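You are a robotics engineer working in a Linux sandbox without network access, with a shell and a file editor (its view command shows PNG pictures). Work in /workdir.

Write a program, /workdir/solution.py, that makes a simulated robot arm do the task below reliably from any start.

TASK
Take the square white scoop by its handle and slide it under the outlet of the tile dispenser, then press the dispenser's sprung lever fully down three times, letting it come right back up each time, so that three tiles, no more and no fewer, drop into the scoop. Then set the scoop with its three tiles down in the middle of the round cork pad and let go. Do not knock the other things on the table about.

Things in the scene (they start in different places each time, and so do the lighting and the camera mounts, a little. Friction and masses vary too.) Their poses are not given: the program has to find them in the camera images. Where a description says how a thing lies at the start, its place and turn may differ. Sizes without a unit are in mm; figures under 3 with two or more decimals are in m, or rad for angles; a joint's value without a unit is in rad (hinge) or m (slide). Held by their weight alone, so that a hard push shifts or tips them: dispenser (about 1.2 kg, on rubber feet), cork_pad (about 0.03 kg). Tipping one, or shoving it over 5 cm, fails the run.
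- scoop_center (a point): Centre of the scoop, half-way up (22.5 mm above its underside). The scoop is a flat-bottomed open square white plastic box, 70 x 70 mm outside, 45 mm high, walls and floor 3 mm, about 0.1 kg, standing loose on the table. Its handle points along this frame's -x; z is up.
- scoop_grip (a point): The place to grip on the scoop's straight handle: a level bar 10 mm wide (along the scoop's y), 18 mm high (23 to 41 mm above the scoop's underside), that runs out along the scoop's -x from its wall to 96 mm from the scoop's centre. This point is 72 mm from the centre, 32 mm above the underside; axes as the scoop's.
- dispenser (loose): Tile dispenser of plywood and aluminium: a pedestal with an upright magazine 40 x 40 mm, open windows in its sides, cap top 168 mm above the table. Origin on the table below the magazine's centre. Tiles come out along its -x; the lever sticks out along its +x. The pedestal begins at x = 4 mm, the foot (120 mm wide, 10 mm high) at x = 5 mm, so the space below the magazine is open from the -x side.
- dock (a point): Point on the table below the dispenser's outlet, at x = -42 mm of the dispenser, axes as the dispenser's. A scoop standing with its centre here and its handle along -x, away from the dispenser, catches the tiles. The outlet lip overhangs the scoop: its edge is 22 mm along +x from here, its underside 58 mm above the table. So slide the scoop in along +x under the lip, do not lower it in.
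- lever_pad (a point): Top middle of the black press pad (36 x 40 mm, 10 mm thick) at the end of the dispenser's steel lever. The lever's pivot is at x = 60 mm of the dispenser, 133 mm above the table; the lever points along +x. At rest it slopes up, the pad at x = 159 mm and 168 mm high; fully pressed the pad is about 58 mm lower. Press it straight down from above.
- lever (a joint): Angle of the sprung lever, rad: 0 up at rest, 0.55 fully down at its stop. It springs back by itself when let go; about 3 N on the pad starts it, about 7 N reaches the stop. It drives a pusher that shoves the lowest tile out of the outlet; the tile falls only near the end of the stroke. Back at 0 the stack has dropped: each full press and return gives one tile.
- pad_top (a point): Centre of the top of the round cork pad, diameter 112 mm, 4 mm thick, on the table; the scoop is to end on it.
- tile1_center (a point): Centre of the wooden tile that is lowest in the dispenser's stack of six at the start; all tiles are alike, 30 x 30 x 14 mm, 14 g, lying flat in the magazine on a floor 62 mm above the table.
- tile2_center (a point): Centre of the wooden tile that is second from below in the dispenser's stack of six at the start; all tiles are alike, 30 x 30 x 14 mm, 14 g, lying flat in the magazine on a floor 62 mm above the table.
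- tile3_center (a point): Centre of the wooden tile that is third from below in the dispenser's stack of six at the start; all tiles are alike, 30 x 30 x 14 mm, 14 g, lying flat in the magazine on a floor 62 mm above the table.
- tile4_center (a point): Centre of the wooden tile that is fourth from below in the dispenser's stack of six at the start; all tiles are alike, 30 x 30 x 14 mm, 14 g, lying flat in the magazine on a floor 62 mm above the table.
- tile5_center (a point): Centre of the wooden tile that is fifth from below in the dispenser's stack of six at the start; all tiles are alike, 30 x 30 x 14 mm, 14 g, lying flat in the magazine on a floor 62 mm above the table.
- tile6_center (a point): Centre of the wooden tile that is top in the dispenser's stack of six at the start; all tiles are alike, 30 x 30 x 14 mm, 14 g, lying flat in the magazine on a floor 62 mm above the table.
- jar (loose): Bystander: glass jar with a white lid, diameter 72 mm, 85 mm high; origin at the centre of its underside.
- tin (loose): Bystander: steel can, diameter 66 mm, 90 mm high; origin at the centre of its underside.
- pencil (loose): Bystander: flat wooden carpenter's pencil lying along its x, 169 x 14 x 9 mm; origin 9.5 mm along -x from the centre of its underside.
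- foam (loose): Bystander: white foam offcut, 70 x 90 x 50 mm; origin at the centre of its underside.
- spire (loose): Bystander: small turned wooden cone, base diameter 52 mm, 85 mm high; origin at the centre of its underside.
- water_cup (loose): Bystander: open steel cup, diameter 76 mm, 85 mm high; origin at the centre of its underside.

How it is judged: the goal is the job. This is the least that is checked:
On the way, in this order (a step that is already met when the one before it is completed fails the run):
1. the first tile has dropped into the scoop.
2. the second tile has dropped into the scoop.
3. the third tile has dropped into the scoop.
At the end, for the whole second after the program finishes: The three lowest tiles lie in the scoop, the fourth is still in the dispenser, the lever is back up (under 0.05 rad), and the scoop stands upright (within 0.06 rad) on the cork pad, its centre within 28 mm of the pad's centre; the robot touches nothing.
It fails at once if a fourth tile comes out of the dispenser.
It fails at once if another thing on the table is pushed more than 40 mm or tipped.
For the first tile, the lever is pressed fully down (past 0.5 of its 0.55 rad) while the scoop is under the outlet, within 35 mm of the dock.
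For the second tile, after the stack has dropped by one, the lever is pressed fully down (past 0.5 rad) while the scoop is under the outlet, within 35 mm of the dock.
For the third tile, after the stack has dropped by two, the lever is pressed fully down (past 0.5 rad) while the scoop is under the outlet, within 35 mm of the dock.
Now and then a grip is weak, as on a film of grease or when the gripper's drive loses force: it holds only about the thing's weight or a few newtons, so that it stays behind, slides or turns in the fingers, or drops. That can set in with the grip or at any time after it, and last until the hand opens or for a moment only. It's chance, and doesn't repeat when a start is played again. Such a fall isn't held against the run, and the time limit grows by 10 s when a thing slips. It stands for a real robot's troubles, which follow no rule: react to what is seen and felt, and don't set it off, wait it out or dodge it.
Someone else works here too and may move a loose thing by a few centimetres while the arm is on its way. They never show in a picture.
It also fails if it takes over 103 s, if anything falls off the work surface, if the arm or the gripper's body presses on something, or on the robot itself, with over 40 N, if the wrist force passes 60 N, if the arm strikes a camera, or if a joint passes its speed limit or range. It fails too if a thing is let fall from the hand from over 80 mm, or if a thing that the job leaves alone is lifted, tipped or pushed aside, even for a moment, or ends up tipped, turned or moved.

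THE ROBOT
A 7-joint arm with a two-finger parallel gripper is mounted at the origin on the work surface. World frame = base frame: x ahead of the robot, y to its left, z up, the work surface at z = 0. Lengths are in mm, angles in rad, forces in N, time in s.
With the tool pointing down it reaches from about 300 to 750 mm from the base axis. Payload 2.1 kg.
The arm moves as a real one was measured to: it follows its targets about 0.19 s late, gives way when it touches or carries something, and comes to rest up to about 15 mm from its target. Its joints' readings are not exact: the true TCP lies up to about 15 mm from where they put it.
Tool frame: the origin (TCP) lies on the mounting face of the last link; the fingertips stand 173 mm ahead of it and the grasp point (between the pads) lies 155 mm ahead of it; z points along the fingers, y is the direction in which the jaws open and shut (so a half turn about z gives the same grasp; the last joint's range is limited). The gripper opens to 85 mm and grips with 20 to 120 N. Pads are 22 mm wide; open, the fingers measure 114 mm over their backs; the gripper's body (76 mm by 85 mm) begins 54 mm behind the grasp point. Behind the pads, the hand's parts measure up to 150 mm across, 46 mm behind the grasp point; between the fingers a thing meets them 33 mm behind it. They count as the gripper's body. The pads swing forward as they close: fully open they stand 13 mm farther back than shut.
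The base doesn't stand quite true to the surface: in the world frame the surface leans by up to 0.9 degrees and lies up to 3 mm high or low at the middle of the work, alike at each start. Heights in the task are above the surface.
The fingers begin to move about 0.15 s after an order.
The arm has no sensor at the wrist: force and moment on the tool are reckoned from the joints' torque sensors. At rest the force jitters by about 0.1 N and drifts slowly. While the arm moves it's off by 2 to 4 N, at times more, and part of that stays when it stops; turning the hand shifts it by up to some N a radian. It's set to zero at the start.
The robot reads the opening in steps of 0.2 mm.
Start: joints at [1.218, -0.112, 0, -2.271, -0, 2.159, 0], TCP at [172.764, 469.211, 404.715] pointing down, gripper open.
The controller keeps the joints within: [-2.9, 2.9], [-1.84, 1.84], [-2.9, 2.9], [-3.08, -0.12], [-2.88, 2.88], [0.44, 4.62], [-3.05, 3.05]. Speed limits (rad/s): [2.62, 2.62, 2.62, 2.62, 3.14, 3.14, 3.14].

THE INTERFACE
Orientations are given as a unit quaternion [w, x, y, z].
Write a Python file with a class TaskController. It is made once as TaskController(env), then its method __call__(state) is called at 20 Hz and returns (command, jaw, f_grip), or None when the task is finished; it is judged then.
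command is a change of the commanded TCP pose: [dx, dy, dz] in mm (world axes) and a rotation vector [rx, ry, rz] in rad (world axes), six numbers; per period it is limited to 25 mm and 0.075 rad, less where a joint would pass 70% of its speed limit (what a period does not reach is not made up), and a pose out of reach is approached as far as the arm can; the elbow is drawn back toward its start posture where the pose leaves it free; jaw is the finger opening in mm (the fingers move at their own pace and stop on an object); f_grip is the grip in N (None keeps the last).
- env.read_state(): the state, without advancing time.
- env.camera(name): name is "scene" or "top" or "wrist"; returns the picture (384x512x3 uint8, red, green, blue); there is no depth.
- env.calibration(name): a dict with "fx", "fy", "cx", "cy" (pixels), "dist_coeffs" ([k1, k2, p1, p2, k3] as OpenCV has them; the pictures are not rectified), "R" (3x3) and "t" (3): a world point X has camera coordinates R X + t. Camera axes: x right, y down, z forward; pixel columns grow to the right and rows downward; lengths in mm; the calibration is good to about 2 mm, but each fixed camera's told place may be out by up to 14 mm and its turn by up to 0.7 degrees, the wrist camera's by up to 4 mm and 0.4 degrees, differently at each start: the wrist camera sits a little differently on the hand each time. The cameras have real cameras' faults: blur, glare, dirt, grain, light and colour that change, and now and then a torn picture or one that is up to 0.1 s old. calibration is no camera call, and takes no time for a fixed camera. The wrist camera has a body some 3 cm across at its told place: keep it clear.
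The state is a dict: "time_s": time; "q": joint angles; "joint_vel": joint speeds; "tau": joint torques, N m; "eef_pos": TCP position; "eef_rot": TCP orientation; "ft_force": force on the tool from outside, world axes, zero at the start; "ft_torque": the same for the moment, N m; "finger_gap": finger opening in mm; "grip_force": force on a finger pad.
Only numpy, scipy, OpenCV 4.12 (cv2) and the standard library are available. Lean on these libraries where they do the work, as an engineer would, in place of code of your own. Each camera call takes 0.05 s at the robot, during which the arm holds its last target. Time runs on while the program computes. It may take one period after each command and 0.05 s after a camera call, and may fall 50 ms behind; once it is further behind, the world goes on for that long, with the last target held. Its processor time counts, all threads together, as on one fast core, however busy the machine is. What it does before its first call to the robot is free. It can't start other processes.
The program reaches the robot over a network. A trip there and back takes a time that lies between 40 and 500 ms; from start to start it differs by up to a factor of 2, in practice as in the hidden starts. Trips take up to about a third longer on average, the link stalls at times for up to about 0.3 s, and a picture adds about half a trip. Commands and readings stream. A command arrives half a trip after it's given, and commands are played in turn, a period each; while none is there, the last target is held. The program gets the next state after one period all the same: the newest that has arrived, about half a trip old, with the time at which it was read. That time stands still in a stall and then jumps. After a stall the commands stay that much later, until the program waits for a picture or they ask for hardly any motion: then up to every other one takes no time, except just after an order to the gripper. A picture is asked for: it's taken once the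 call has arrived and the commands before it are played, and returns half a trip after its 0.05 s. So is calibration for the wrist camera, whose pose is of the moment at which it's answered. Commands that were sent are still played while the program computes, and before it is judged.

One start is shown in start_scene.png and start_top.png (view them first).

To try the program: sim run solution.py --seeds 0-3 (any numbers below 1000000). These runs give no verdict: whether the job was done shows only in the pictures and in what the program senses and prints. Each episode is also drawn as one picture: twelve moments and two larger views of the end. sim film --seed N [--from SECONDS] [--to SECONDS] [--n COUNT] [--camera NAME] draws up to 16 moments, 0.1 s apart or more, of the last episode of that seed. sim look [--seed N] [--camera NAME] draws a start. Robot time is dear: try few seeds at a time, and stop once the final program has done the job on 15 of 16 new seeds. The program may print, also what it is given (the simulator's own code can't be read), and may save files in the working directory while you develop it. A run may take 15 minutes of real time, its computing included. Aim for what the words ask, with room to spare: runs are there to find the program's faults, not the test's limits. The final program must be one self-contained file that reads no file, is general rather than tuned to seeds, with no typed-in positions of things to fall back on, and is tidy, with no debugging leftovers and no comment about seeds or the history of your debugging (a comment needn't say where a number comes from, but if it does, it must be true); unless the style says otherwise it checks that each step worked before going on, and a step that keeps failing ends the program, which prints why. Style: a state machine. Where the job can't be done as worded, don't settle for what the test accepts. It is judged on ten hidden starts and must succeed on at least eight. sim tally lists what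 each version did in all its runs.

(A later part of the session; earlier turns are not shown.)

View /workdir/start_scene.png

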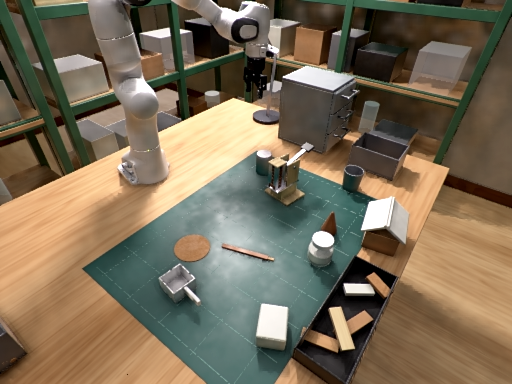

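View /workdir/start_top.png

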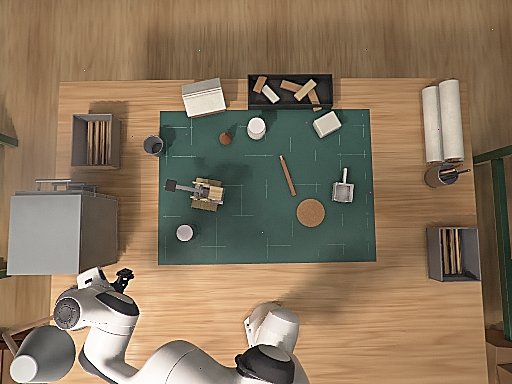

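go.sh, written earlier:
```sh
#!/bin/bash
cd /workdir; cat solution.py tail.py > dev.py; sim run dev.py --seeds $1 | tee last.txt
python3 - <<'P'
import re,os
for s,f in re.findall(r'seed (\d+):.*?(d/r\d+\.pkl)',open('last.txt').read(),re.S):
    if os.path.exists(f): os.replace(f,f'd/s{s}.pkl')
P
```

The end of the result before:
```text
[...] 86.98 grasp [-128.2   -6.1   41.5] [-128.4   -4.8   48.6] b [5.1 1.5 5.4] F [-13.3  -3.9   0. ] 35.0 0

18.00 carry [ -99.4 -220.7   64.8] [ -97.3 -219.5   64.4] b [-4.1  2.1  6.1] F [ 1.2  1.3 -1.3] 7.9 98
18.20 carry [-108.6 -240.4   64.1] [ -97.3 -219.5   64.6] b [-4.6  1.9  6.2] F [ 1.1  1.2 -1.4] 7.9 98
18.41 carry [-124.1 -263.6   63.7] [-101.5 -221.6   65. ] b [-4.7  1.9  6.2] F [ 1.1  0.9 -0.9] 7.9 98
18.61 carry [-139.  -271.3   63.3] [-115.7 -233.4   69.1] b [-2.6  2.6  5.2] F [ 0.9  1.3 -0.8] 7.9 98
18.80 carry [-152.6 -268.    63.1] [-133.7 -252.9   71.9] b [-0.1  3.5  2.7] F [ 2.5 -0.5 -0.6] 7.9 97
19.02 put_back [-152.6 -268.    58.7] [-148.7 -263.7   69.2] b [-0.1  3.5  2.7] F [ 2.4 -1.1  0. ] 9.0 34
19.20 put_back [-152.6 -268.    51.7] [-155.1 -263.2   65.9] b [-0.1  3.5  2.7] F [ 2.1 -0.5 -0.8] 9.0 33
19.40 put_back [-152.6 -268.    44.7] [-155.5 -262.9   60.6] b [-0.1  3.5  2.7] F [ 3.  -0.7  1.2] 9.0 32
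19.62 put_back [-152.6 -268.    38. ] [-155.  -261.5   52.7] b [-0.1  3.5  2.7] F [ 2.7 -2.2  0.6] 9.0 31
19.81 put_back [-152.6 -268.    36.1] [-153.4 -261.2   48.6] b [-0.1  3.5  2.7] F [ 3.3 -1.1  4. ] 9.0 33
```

```bash
cd /workdir; python3 - <<'E'
from ed import *
rep('''    def settle(self, tolerance=np.inf, timeout=1.6, stop=None):
        """Wait until the arm is still and within tolerance of its goal; False if stop() fired."""''','''    def settle(self, across=np.inf, up=np.inf, timeout=1.6, stop=None):
        """Wait until the arm is still and this near its goal; False if stop() fired."""''')
rep('''            if now > readings[0][0] + 0.35 and norm(hand[:3, 3] - self.goal[:3]) < tolerance:
''','''            error = hand[:3, 3] - self.goal[:3]
            if now > readings[0][0] + 0.35 and norm(error[:2]) < across and abs(error[2]) < up:
''')
rep("arm.settle(5)","arm.settle(4)")
rep("arm.settle(2.5, stop","arm.settle(3, 3.5, stop")
rep("arm.settle(6, stop","arm.settle(up=5, stop")
rep("        yield from arm.settle(3)\n        blocked","        yield from arm.settle(4, 3)\n        blocked")
rep("arm.settle(2, stop","arm.settle(2.5, stop")
rep("arm.settle(3)","arm.settle(4, 3)")
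between("        self.setback(\"the grip on the scoop gave way\")","    def back_off",'''        yield from self.let_go()
        self.setback("the grip on the scoop gave way")
        return self.grasp

    def release(self):
        """Open the fingers around the standing scoop."""
        yield from self.let_go()
        return self.back_off

''')
rep("lower the hand until the scoop stands level again.","lower the hand until the scoop stands level, and take it anew.")
rep("    # ---- states",'''    def let_go(self):
        arm = self.arm
        arm.jaw = self.open_jaw
        for _ in range(60):
            yield
            if arm.state["finger_gap"] > 20:
                return
        raise Failure("the fingers do not open")

    # ---- states''')
rep("        self.grip, arm.jaw = self.planned_grip, self.open_jaw\n","        self.grip, arm.jaw, arm.trimming = self.planned_grip, self.open_jaw, True\n")
rep('''        self.setback("the fingers got no firm hold of the handle")
        return self.release
''','''        yield from self.let_go()
        self.setback("the fingers got no firm hold of the handle")
        return self.grasp
''')
rep("self.scoop, 99, np.pi","self.scoop, 135, np.pi")
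save()
E
for s in $(seq 41 100); do f=$(sim look --seed $s --camera top | cut -d' ' -f2); mv $f looks/top_$s.png; done
cat > t5.py <<'E'
from show import *
d=pickle.load(open('d/s1.pkl','rb'))['views'][0]; out=[]
M={'dispenser':DISPENSER,'scoop':SCOOP,'pad':CORK_PAD,'pencil':PENCIL,**TALL_THINGS}
for s in range(41,101):
    v=View(cv2.imread(f'looks/top_{s}.png')[...,::-1].copy(),d['c'],d['cam']); l=find_layout(v); o=v.rgb[...,::-1].astype(np.uint8).copy()
    if l is None: print(s,'NONE')
    else:
        c=unwound(pose(20,-20)@l['scoop']@GRIP); q=c[3]-mid_heading(*c[:2])
        if abs(q)>2.8 or not 390<norm(c[:2])<715: print(s,round(q,2),round(norm(c[:2])))
        for (n,m),col in zip(M.items(),[(0,0,255),(255,0,255),(255,0,0),(0,255,0),(0,255,255),(255,255,0),(255,255,0),(255,255,255)]):
            if n in l:
                for u in v.project(apply(l[n],silhouette(m,apply(inv(l[n]),v.eye),3)[0])): cv2.circle(o,tuple(np.round(u).astype(int).tolist()),0,col,-1)
    o=o[90:275,150:395].copy(); cv2.putText(o,str(s),(100,180),0,.5,(0,0,255),2); out.append(o)
out+=[o*0]*4
cv2.imwrite('a.png',np.vstack([np.hstack(out[i:i+8]) for i in range(0,64,8)]))
E
python3 t5.py
```

View /workdir/a.png

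```text
43 -0.13 738
44 0.68 735
46 -0.19 755
49 2.94 550
50 -0.39 720
52 2.81 589
55 -2.86 677
62 2.81 436
68 1.44 729
73 2.93 680
75 -2.88 466
77 2.86 473
80 -0.22 726
81 -2.9 466
83 -1.02 773
95 -2.83 542
```

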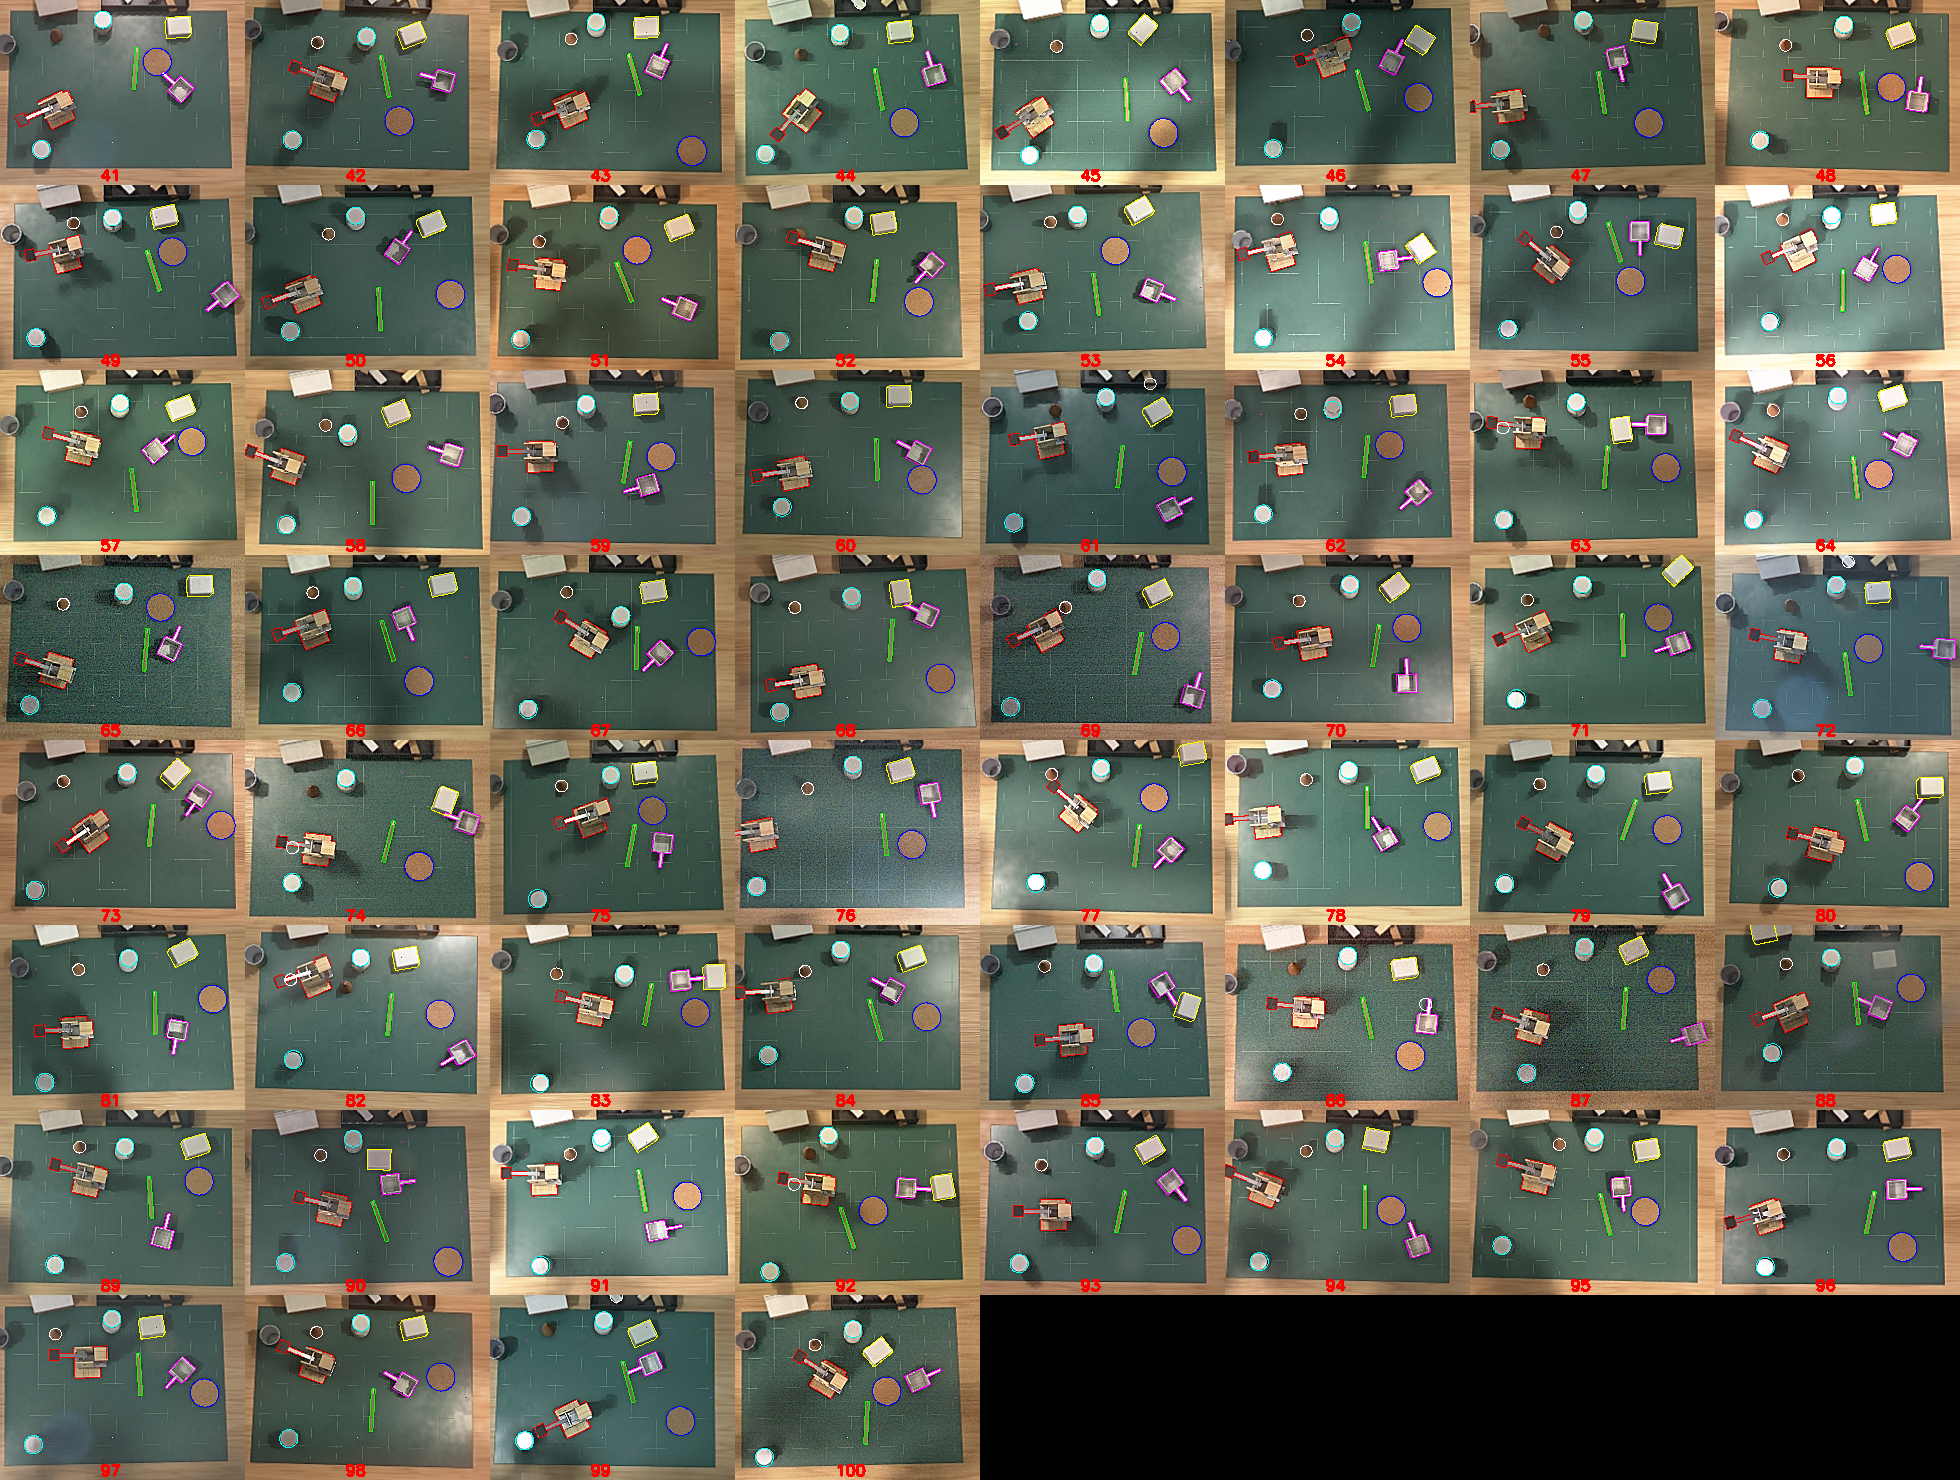

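```bash
cd /workdir; python3 - <<'E'
import ed
from ed import *
i=ed.s.index("def clearance(");j=ed.s.index("def circles(");cl=ed.s[i:j]; ed.s=ed.s[:i]+ed.s[j:]
rep("LEVER_PIVOT = pose",cl+"LEVER_PIVOT = pose")
i=ed.s.index("def distance(");j=ed.s.index("def find_layout(");cl=ed.s[i:j]; ed.s=ed.s[:i]+ed.s[j:]
rep("def difference(",cl.replace("    return",'    """Distance in plan between two poses."""\n    return')+"def difference(")
rep("and those with mostly mat around them.","and the lone brown ones among them.")
rep("    return grid[occupied], grid[occupied & (cv2.blur(mat.astype(float), (23, 23)) > 0.55)]\n","    lone = cv2.blur(mat.astype(float), (23, 23)) > 0.5\n    return grid[occupied], grid[occupied & lone & (flat < -0.06)]\n")
between("    def claim(","    if min(found",'''    def claim(name, model, candidate):
        nonlocal spots, lone
        found[name] = candidate
        spots, lone = (s[clearance(s @ (1, 1j, 0), [(model, candidate[1])]) > 20]
                       for s in (spots, lone))

    claim("dispenser", DISPENSER[:2], candidates(top, spots, DISPENSER, ANY_TURN, middle=55)[0])
    claim("pad", CORK_PAD, candidates(top, spots, CORK_PAD)[0])
    # The scoop and the foam look alike from above, so they are told apart as a pair.
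    pairs = product(candidates(top, spots, SCOOP, ANY_TURN, 3),
                    candidates(top, spots, FOAM, ANY_TURN[::2] / 2, 3))
    scoop, foam = max(pairs, key=lambda p: (distance(p[0][1], p[1][1]) > 55, p[0][0] + p[1][0]))
    claim("scoop", SCOOP, scoop)
    claim("foam", FOAM, foam)
    claim("pencil", PENCIL, candidates(top, everywhere, PENCIL, ANY_TURN / 2)[0])
    for name in ("lid_a", "lid_b"):
        if len(spots):
            claim(name, LID, candidates(top, spots, LID)[0])
    if len(lone):
        claim("spire", SPIRE, candidates(top, lone, SPIRE)[0])
''')
rep("    found = {}\n","    found, everywhere = {}, spots\n")
rep("np.clip(self.bias, -20 / MM_PER_UNIT, 20 / MM_PER_UNIT)","np.clip(self.bias, -30 / MM_PER_UNIT, 30 / MM_PER_UNIT)")
save()
E
python3 t5.py >/dev/null; ./go.sh 46,83,49,82; python3 sm.py 46 83 49 82
```

View /workdir/a.png

View /workdir/b.png

```text
seed 46: ran (68.26 s, 1.2 s of it while the program computed)
  peaks (forces smoothed over 0.04 s; joint_speed as a share of its limit): {'wrist_N': 12.56, 'joint_speed': 0.4}
  printed:
    d/r217461545.pkl
     33.1 s    tile 1: stop felt True, new wood seen True
     42.0 s    tile 2: stop felt True, new wood seen True
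     52.0 s    tile 3: stop felt True, new wood seen False
     66.8 s  done: the scoop stands on the pad with 3 tiles
seed 83: ran (69.82 s, 1.09 s of it while the program computed)
  peaks (forces smoothed over 0.04 s; joint_speed as a share of its limit): {'wrist_N': 10.36, 'joint_speed': 0.4}; upsets: ['scoop was moved 24 mm at 8.3 s']
  printed:
    d/r217460630.pkl
     34.3 s    tile 1: stop felt True, new wood seen True
     44.2 s    tile 2: stop felt True, new wood seen True
     53.8 s    tile 3: stop felt True, new wood seen True
     68.4 s  done: the scoop stands on the pad with 3 tiles
seed 49: ran (69.77 s, 1.4 s of it while the program computed)
  peaks (forces smoothed over 0.04 s; joint_speed as a share of its limit): {'wrist_N': 10.87, 'joint_speed': 0.51}; upsets: ['scoop was moved 26 mm at 9.0 s']
  printed:
    d/r217461372.pkl
     35.5 s    tile 1: stop felt True, new wood seen True
     44.5 s    tile 2: stop felt True, new wood seen True
     55.1 s    tile 3: stop felt True, new wood seen True
     68.3 s  done: the scoop stands on the pad with 3 tiles
seed 82: ran (39.28 s, 1.38 s of it while the program computed)
  peaks (forces smoothed over 0.04 s; joint_speed as a share of its limit): {'wrist_N': 49.5, 'joint_speed': 0.53}; upsets: ['scoop was moved 34 mm at 9.2 s']
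  printed:
    d/r217460633.pkl
     27.4 s    the scoop met something on the way into the dock
     32.6 s    the scoop is not seen at the dock
     33.8 s    the scoop is not seen at the dock
     35.2 s    the scoop is not seen at the dock
     36.5 s    the scoop is not seen at the dock
     37.8 s  giving up: the scoop is not seen at the dock, 5 times
seed 46 drawn, picture: /workdir/pics/film_16_46.png
seed 49 drawn, picture: /workdir/pics/film_16_49.png
seed 82 drawn, picture: /workdir/pics/film_16_82.png
seed 83 drawn, picture: /workdir/pics/film_16_83.png
4 run
46 {'find_scoop:FOA': (0.72, 60)} q4 -2.28 -1.0 q7 1.38 off 2.0
83 {'find_scoop:FOA': (0.5, 52)} q4 -2.65 -0.99 q7 1.93 off 2.1
49 {} q4 -2.74 -1.26 q7 2.8 off 1.6
82 {'inspect_dock:DIS': (0.33, 29), 'inspect_dock:SCO': (0.32, 34)} q4 -2.69 -0.48 q7 2.64 off 11.0
```

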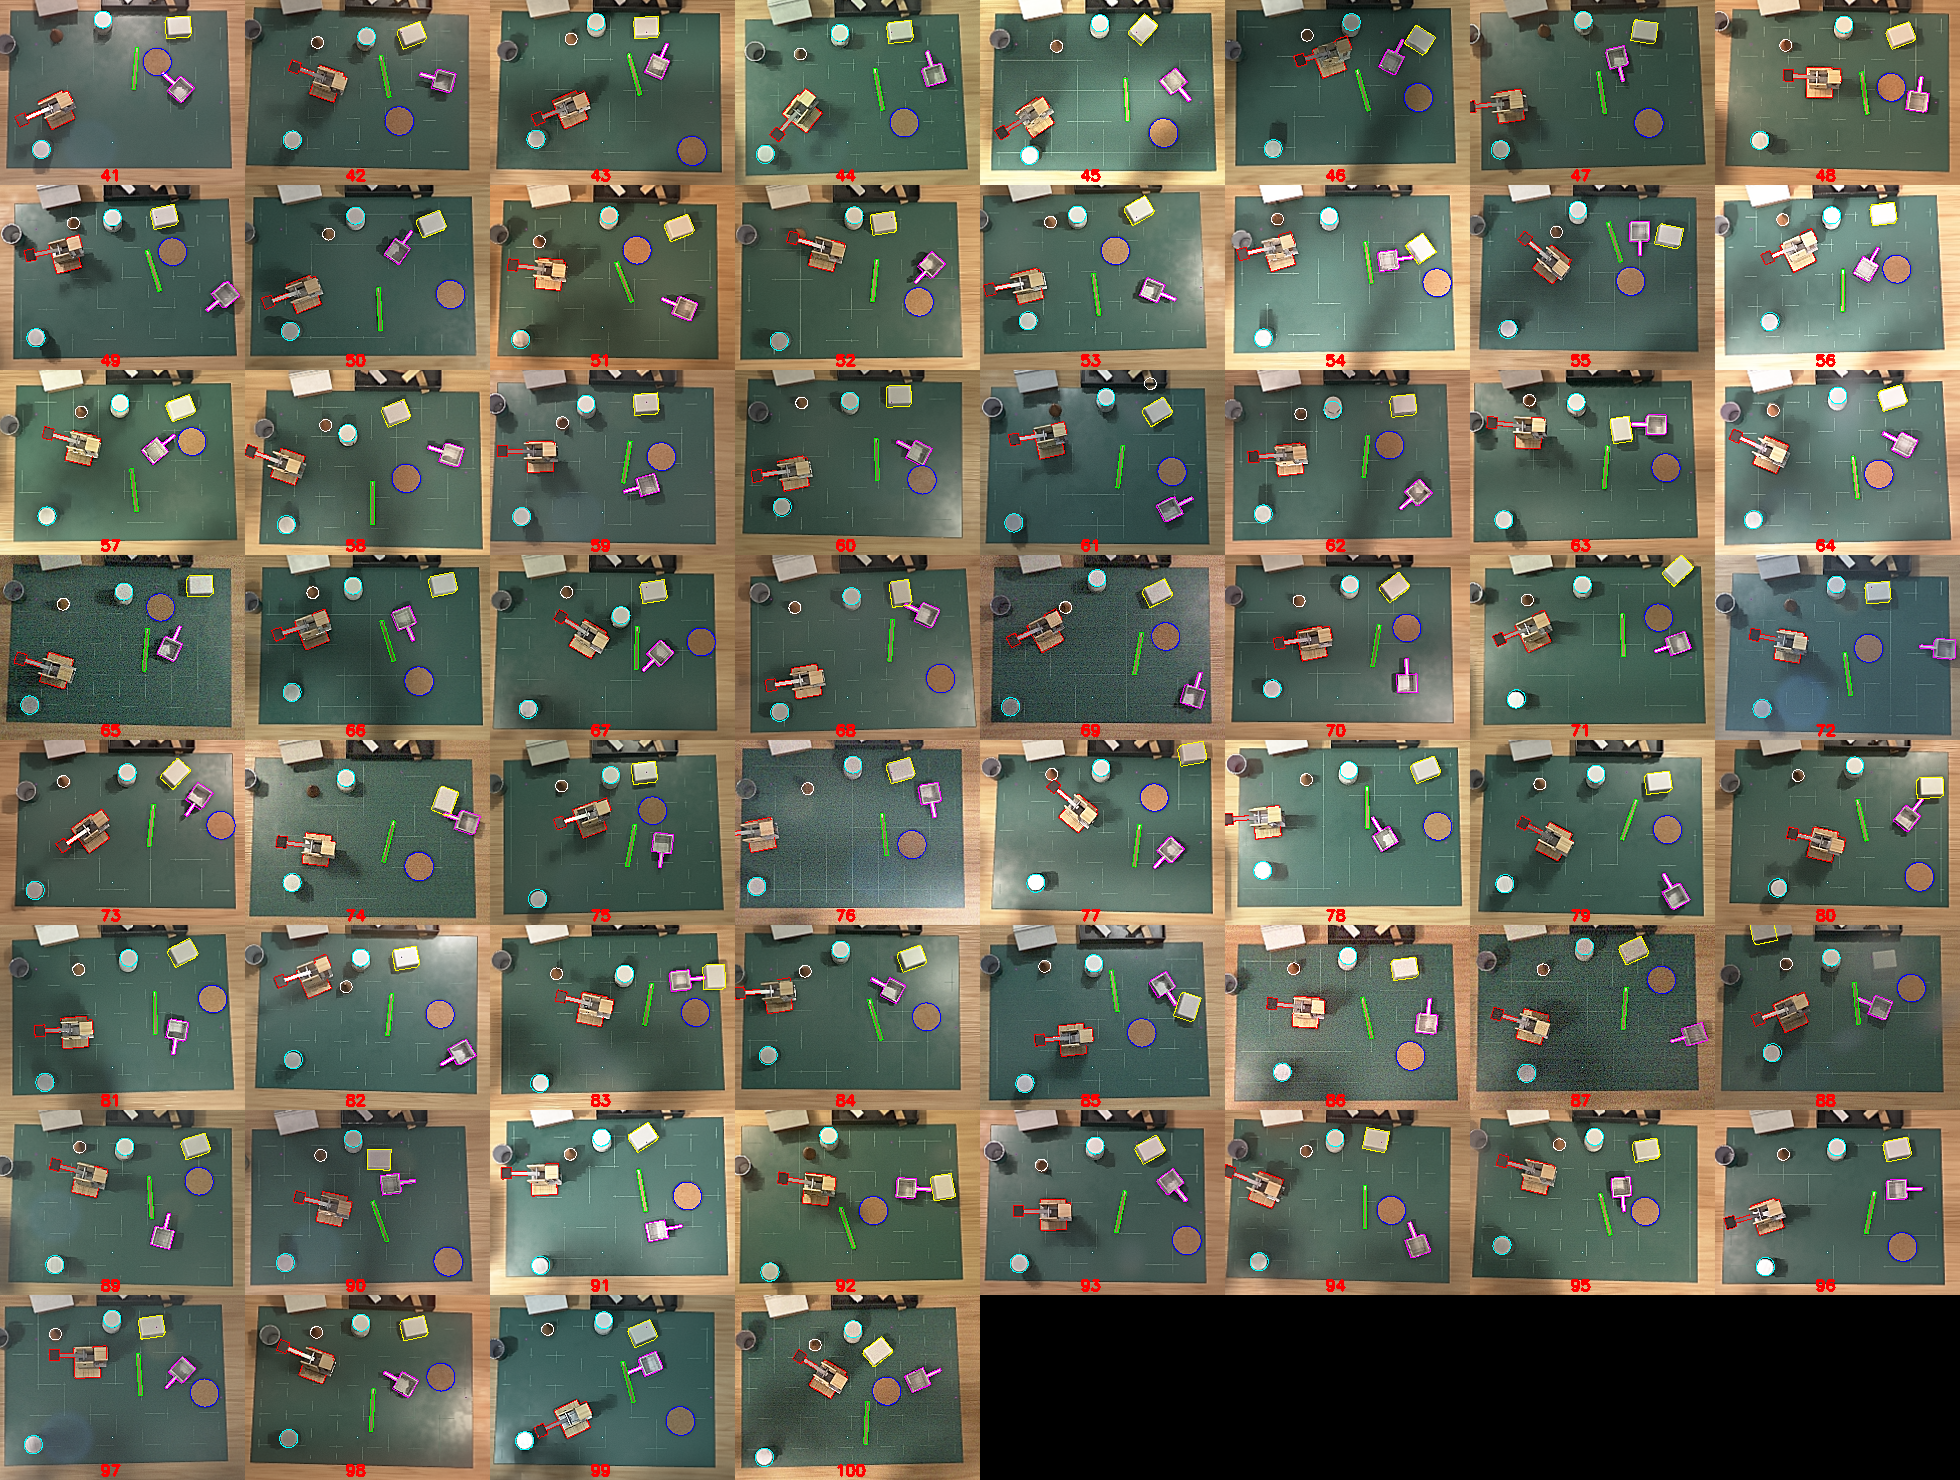

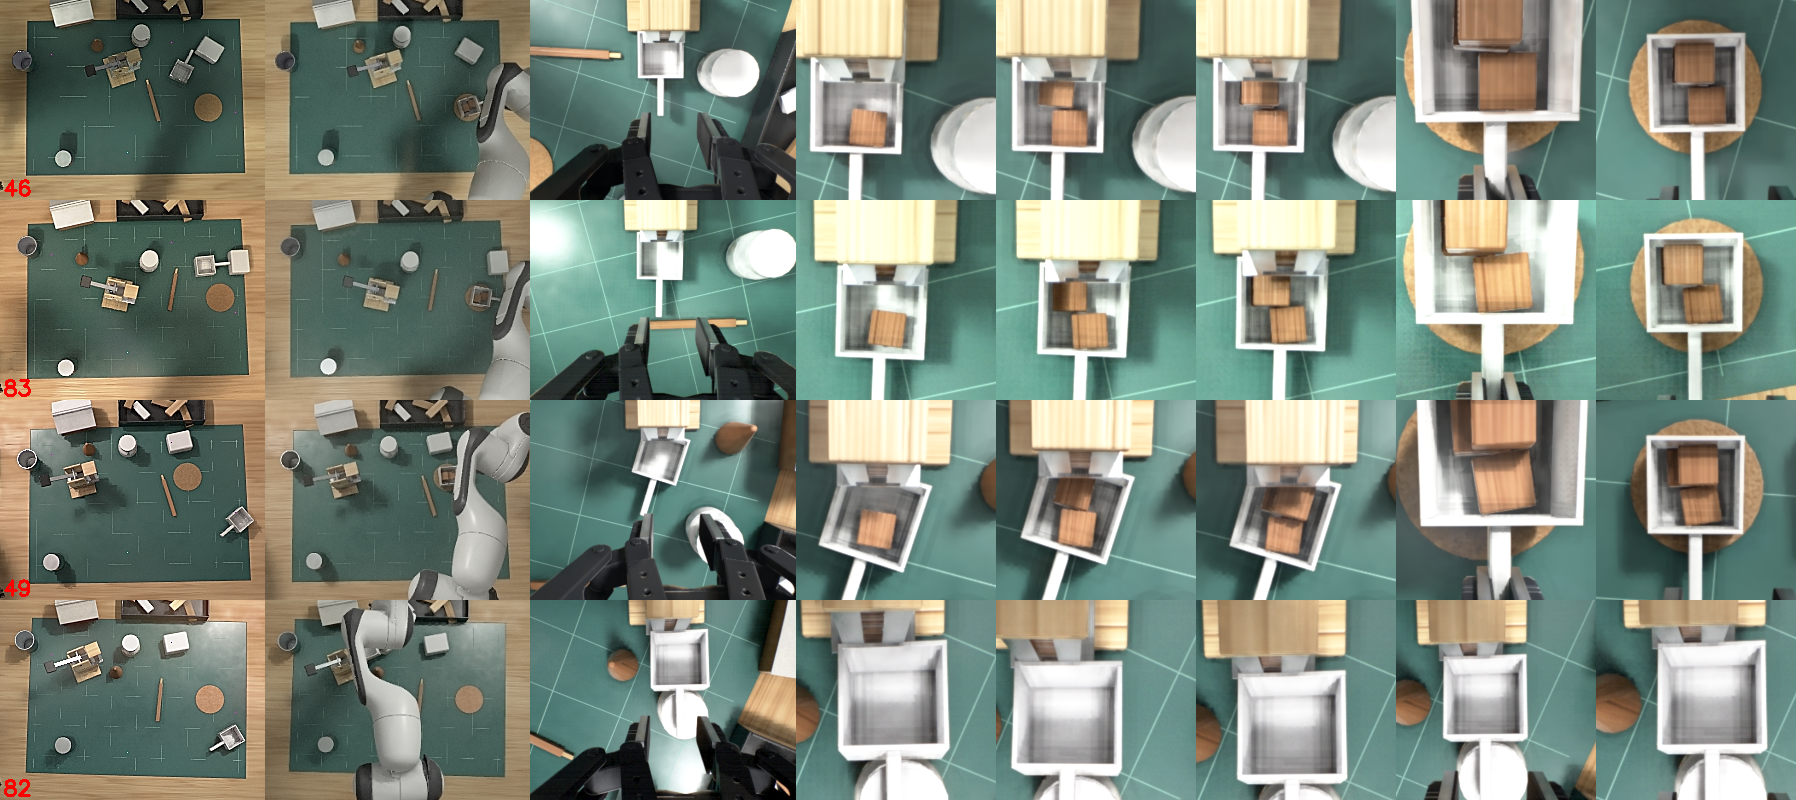

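```bash
cd /workdir; python3 - <<'E'
from ed import *
between("def plan_docking(","def plan_carry(",'''def plan_docking(dispenser, tall):
    """Room to spare and the way in, in the dispenser's frame: askew if a tall thing is too near."""
    options = []
    for skew in sorted(np.arange(-6, 7) * 0.15, key=abs):
        nose = 35 * (np.cos(skew) + abs(np.sin(skew)))
        x = min(DOCK_X, -nose)
        docked = pose(x, yaw=skew)
        entry = docked @ pose((LIP_X - 10 - nose - x) / np.cos(skew))
        way = Docking(entry @ pose(-11), entry, docked)
        centres = circles(np.array([coords(dispenser @ T)[[0, 1, 3]] for T in way]))
        if skew == 0 or np.abs(centres[:, -2:].mean(1)).max() < MAX_REACH:
            options.append((min((clearance(centres, tall) - FOOTPRINT[:, 2]).min(), 16), way))
    return max(options, key=lambda option: option[0])


''')
rep("WRIST_RANGE = 2.93\n","WRIST_RANGE = 2.93\nMAX_REACH = 745\n")
rep('''        self.docking = plan_docking(self.dispenser, self.obstacles(TALL_THINGS))
''','''        room, self.docking = plan_docking(self.dispenser, self.obstacles(TALL_THINGS))
        if room < 0:
            raise Failure("other things stand in every way to the outlet")
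''')
rep('''            if not (yield from arm.follow(route, CARRY_SPEED, CARRY_TURN, stop=self.slipping)):
                return self.put_back
''','''            limit = arm.force[2] + 12
            if not (yield from arm.follow(route, CARRY_SPEED, CARRY_TURN,
                                          stop=lambda: self.slipping() or arm.force[2] > limit)):
                if self.slipping():
                    return self.put_back
                yield from arm.shift(pose(z=20) @ arm.hand, speed=300, ramp=1)
                raise Failure("the scoop came down on something while it was carried")
''')
save()
E
cat > t6.py <<'E'
from show import *
import glob
d=pickle.load(open('d/s1.pkl','rb'))['views'][0]
for s in range(1,101):
    l=find_layout(View(cv2.imread(f'looks/top_{s}.png')[...,::-1].copy(),d['c'],d['cam'])); l={k:pose(10,-20)@T for k,T in l.items()}
    tall=[(m,l[n]) for n,m in TALL_THINGS.items() if n in l]; r,w=plan_docking(l['dispenser'],tall); g,j=plan_grasp(l['scoop'],tall)
    f=lambda T:np.r_[T[:2,3],unwound(T@GRIP)[3]]; a,b=f(l['scoop']),f(l['dispenser']@w.waiting); tall+=[(DISPENSER[:4],l['dispenser'])]; pe=[(PENCIL,l['pencil'])]
    p1,f1=plan_carry(a,b,tall,pe+[(CORK_PAD,l['pad'])],0); p2,f2=plan_carry(b,np.r_[l['pad'][:2,3],b[2]],tall,pe,1.5)
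    rm=[(clearance(circles(p),tall[:-1])-FOOTPRINT[:,2]).min(1) for p in (p1,p2)]
    if coords(w.docked)[3] or r<16 or j<35 or not(f1 and f2) or min(map(min,rm))<15: print(s,round(r),round(coords(w.docked)[3],2),g[0,3],j,f1,f2,[(round(x[0]),round(x.min()),round(x[-1])) for x in rm])
m=[]
for f in glob.glob('d/s*.pkl'):
    z=[l[0]['ft_force'][2] for l in pickle.load(open(f,'rb'))['log'] if l[1]=='carry']; m.append(round(np.ptp(z),1))
print(np.array(m))
E
python3 t6.py
```

```text
6 16 -0.15 -72.0 27 True True [(-9, -9, 24), (24, 24, 42)]
9 16 -0.15 -72.0 35 True True [(-7, -7, 24), (24, 24, 122)]
10 16 0.0 -66.0 27 True True [(-8, -8, 16), (16, 16, 57)]
14 9 -0.45 -72.0 35 True True [(337, 13, 13), (13, 13, 25)]
17 16 0.0 -72.0 35 True True [(3, 3, 73), (73, 73, 132)]
20 -8 -0.3 -72.0 35 True True [(85, -3, -3), (-3, -3, 306)]
35 16 -0.6 -72.0 35 True True [(341, 26, 26), (26, 26, 58)]
36 16 -0.3 -72.0 35 True True [(357, 31, 32), (32, 32, 87)]
46 16 -0.3 -72.0 35 True True [(-6, -6, 20), (20, 20, 96)]
49 16 -0.3 -72.0 35 True True [(268, 30, 33), (33, 33, 60)]
54 16 -0.45 -66.0 27 True True [(-9, -9, 33), (33, 31, 52)]
56 14 -0.9 -72.0 35 True True [(75, 22, 22), (22, 22, 138)]
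63 16 0.0 -72.0 35 True True [(-1, -1, 32), (32, 32, 84)]
66 16 -0.15 -72.0 35 True True [(90, 28, 28), (28, 28, 271)]
68 16 0.0 -61.0 24 True True [(-24, -24, 175), (175, 175, 254)]
69 -12 -0.45 -72.0 35 True True [(289, -2, -2), (-2, -2, 82)]
71 16 -0.3 -72.0 35 True True [(141, 27, 29), (29, 29, 88)]
74 16 0.0 -61.0 24 True True [(-29, -29, 156), (156, 155, 155)]
80 16 0.0 -72.0 35 True True [(-7, -7, 183), (183, 183, 267)]
82 -19 -0.9 -72.0 35 True True [(319, -16, -16), (-16, -16, 156)]
83 16 0.0 -72.0 35 True True [(-7, -7, 70), (70, 38, 38)]
85 16 0.0 -61.0 24 True True [(-15, -15, 126), (126, 34, 34)]
92 16 0.0 -72.0 35 True True [(-2, -2, 139), (139, 138, 138)]
[ 5.   4.5  4.6  4.7  4.   5.2  4.5  4.8  4.1  5.1  5.8  3.9  4.5 25.8]
```

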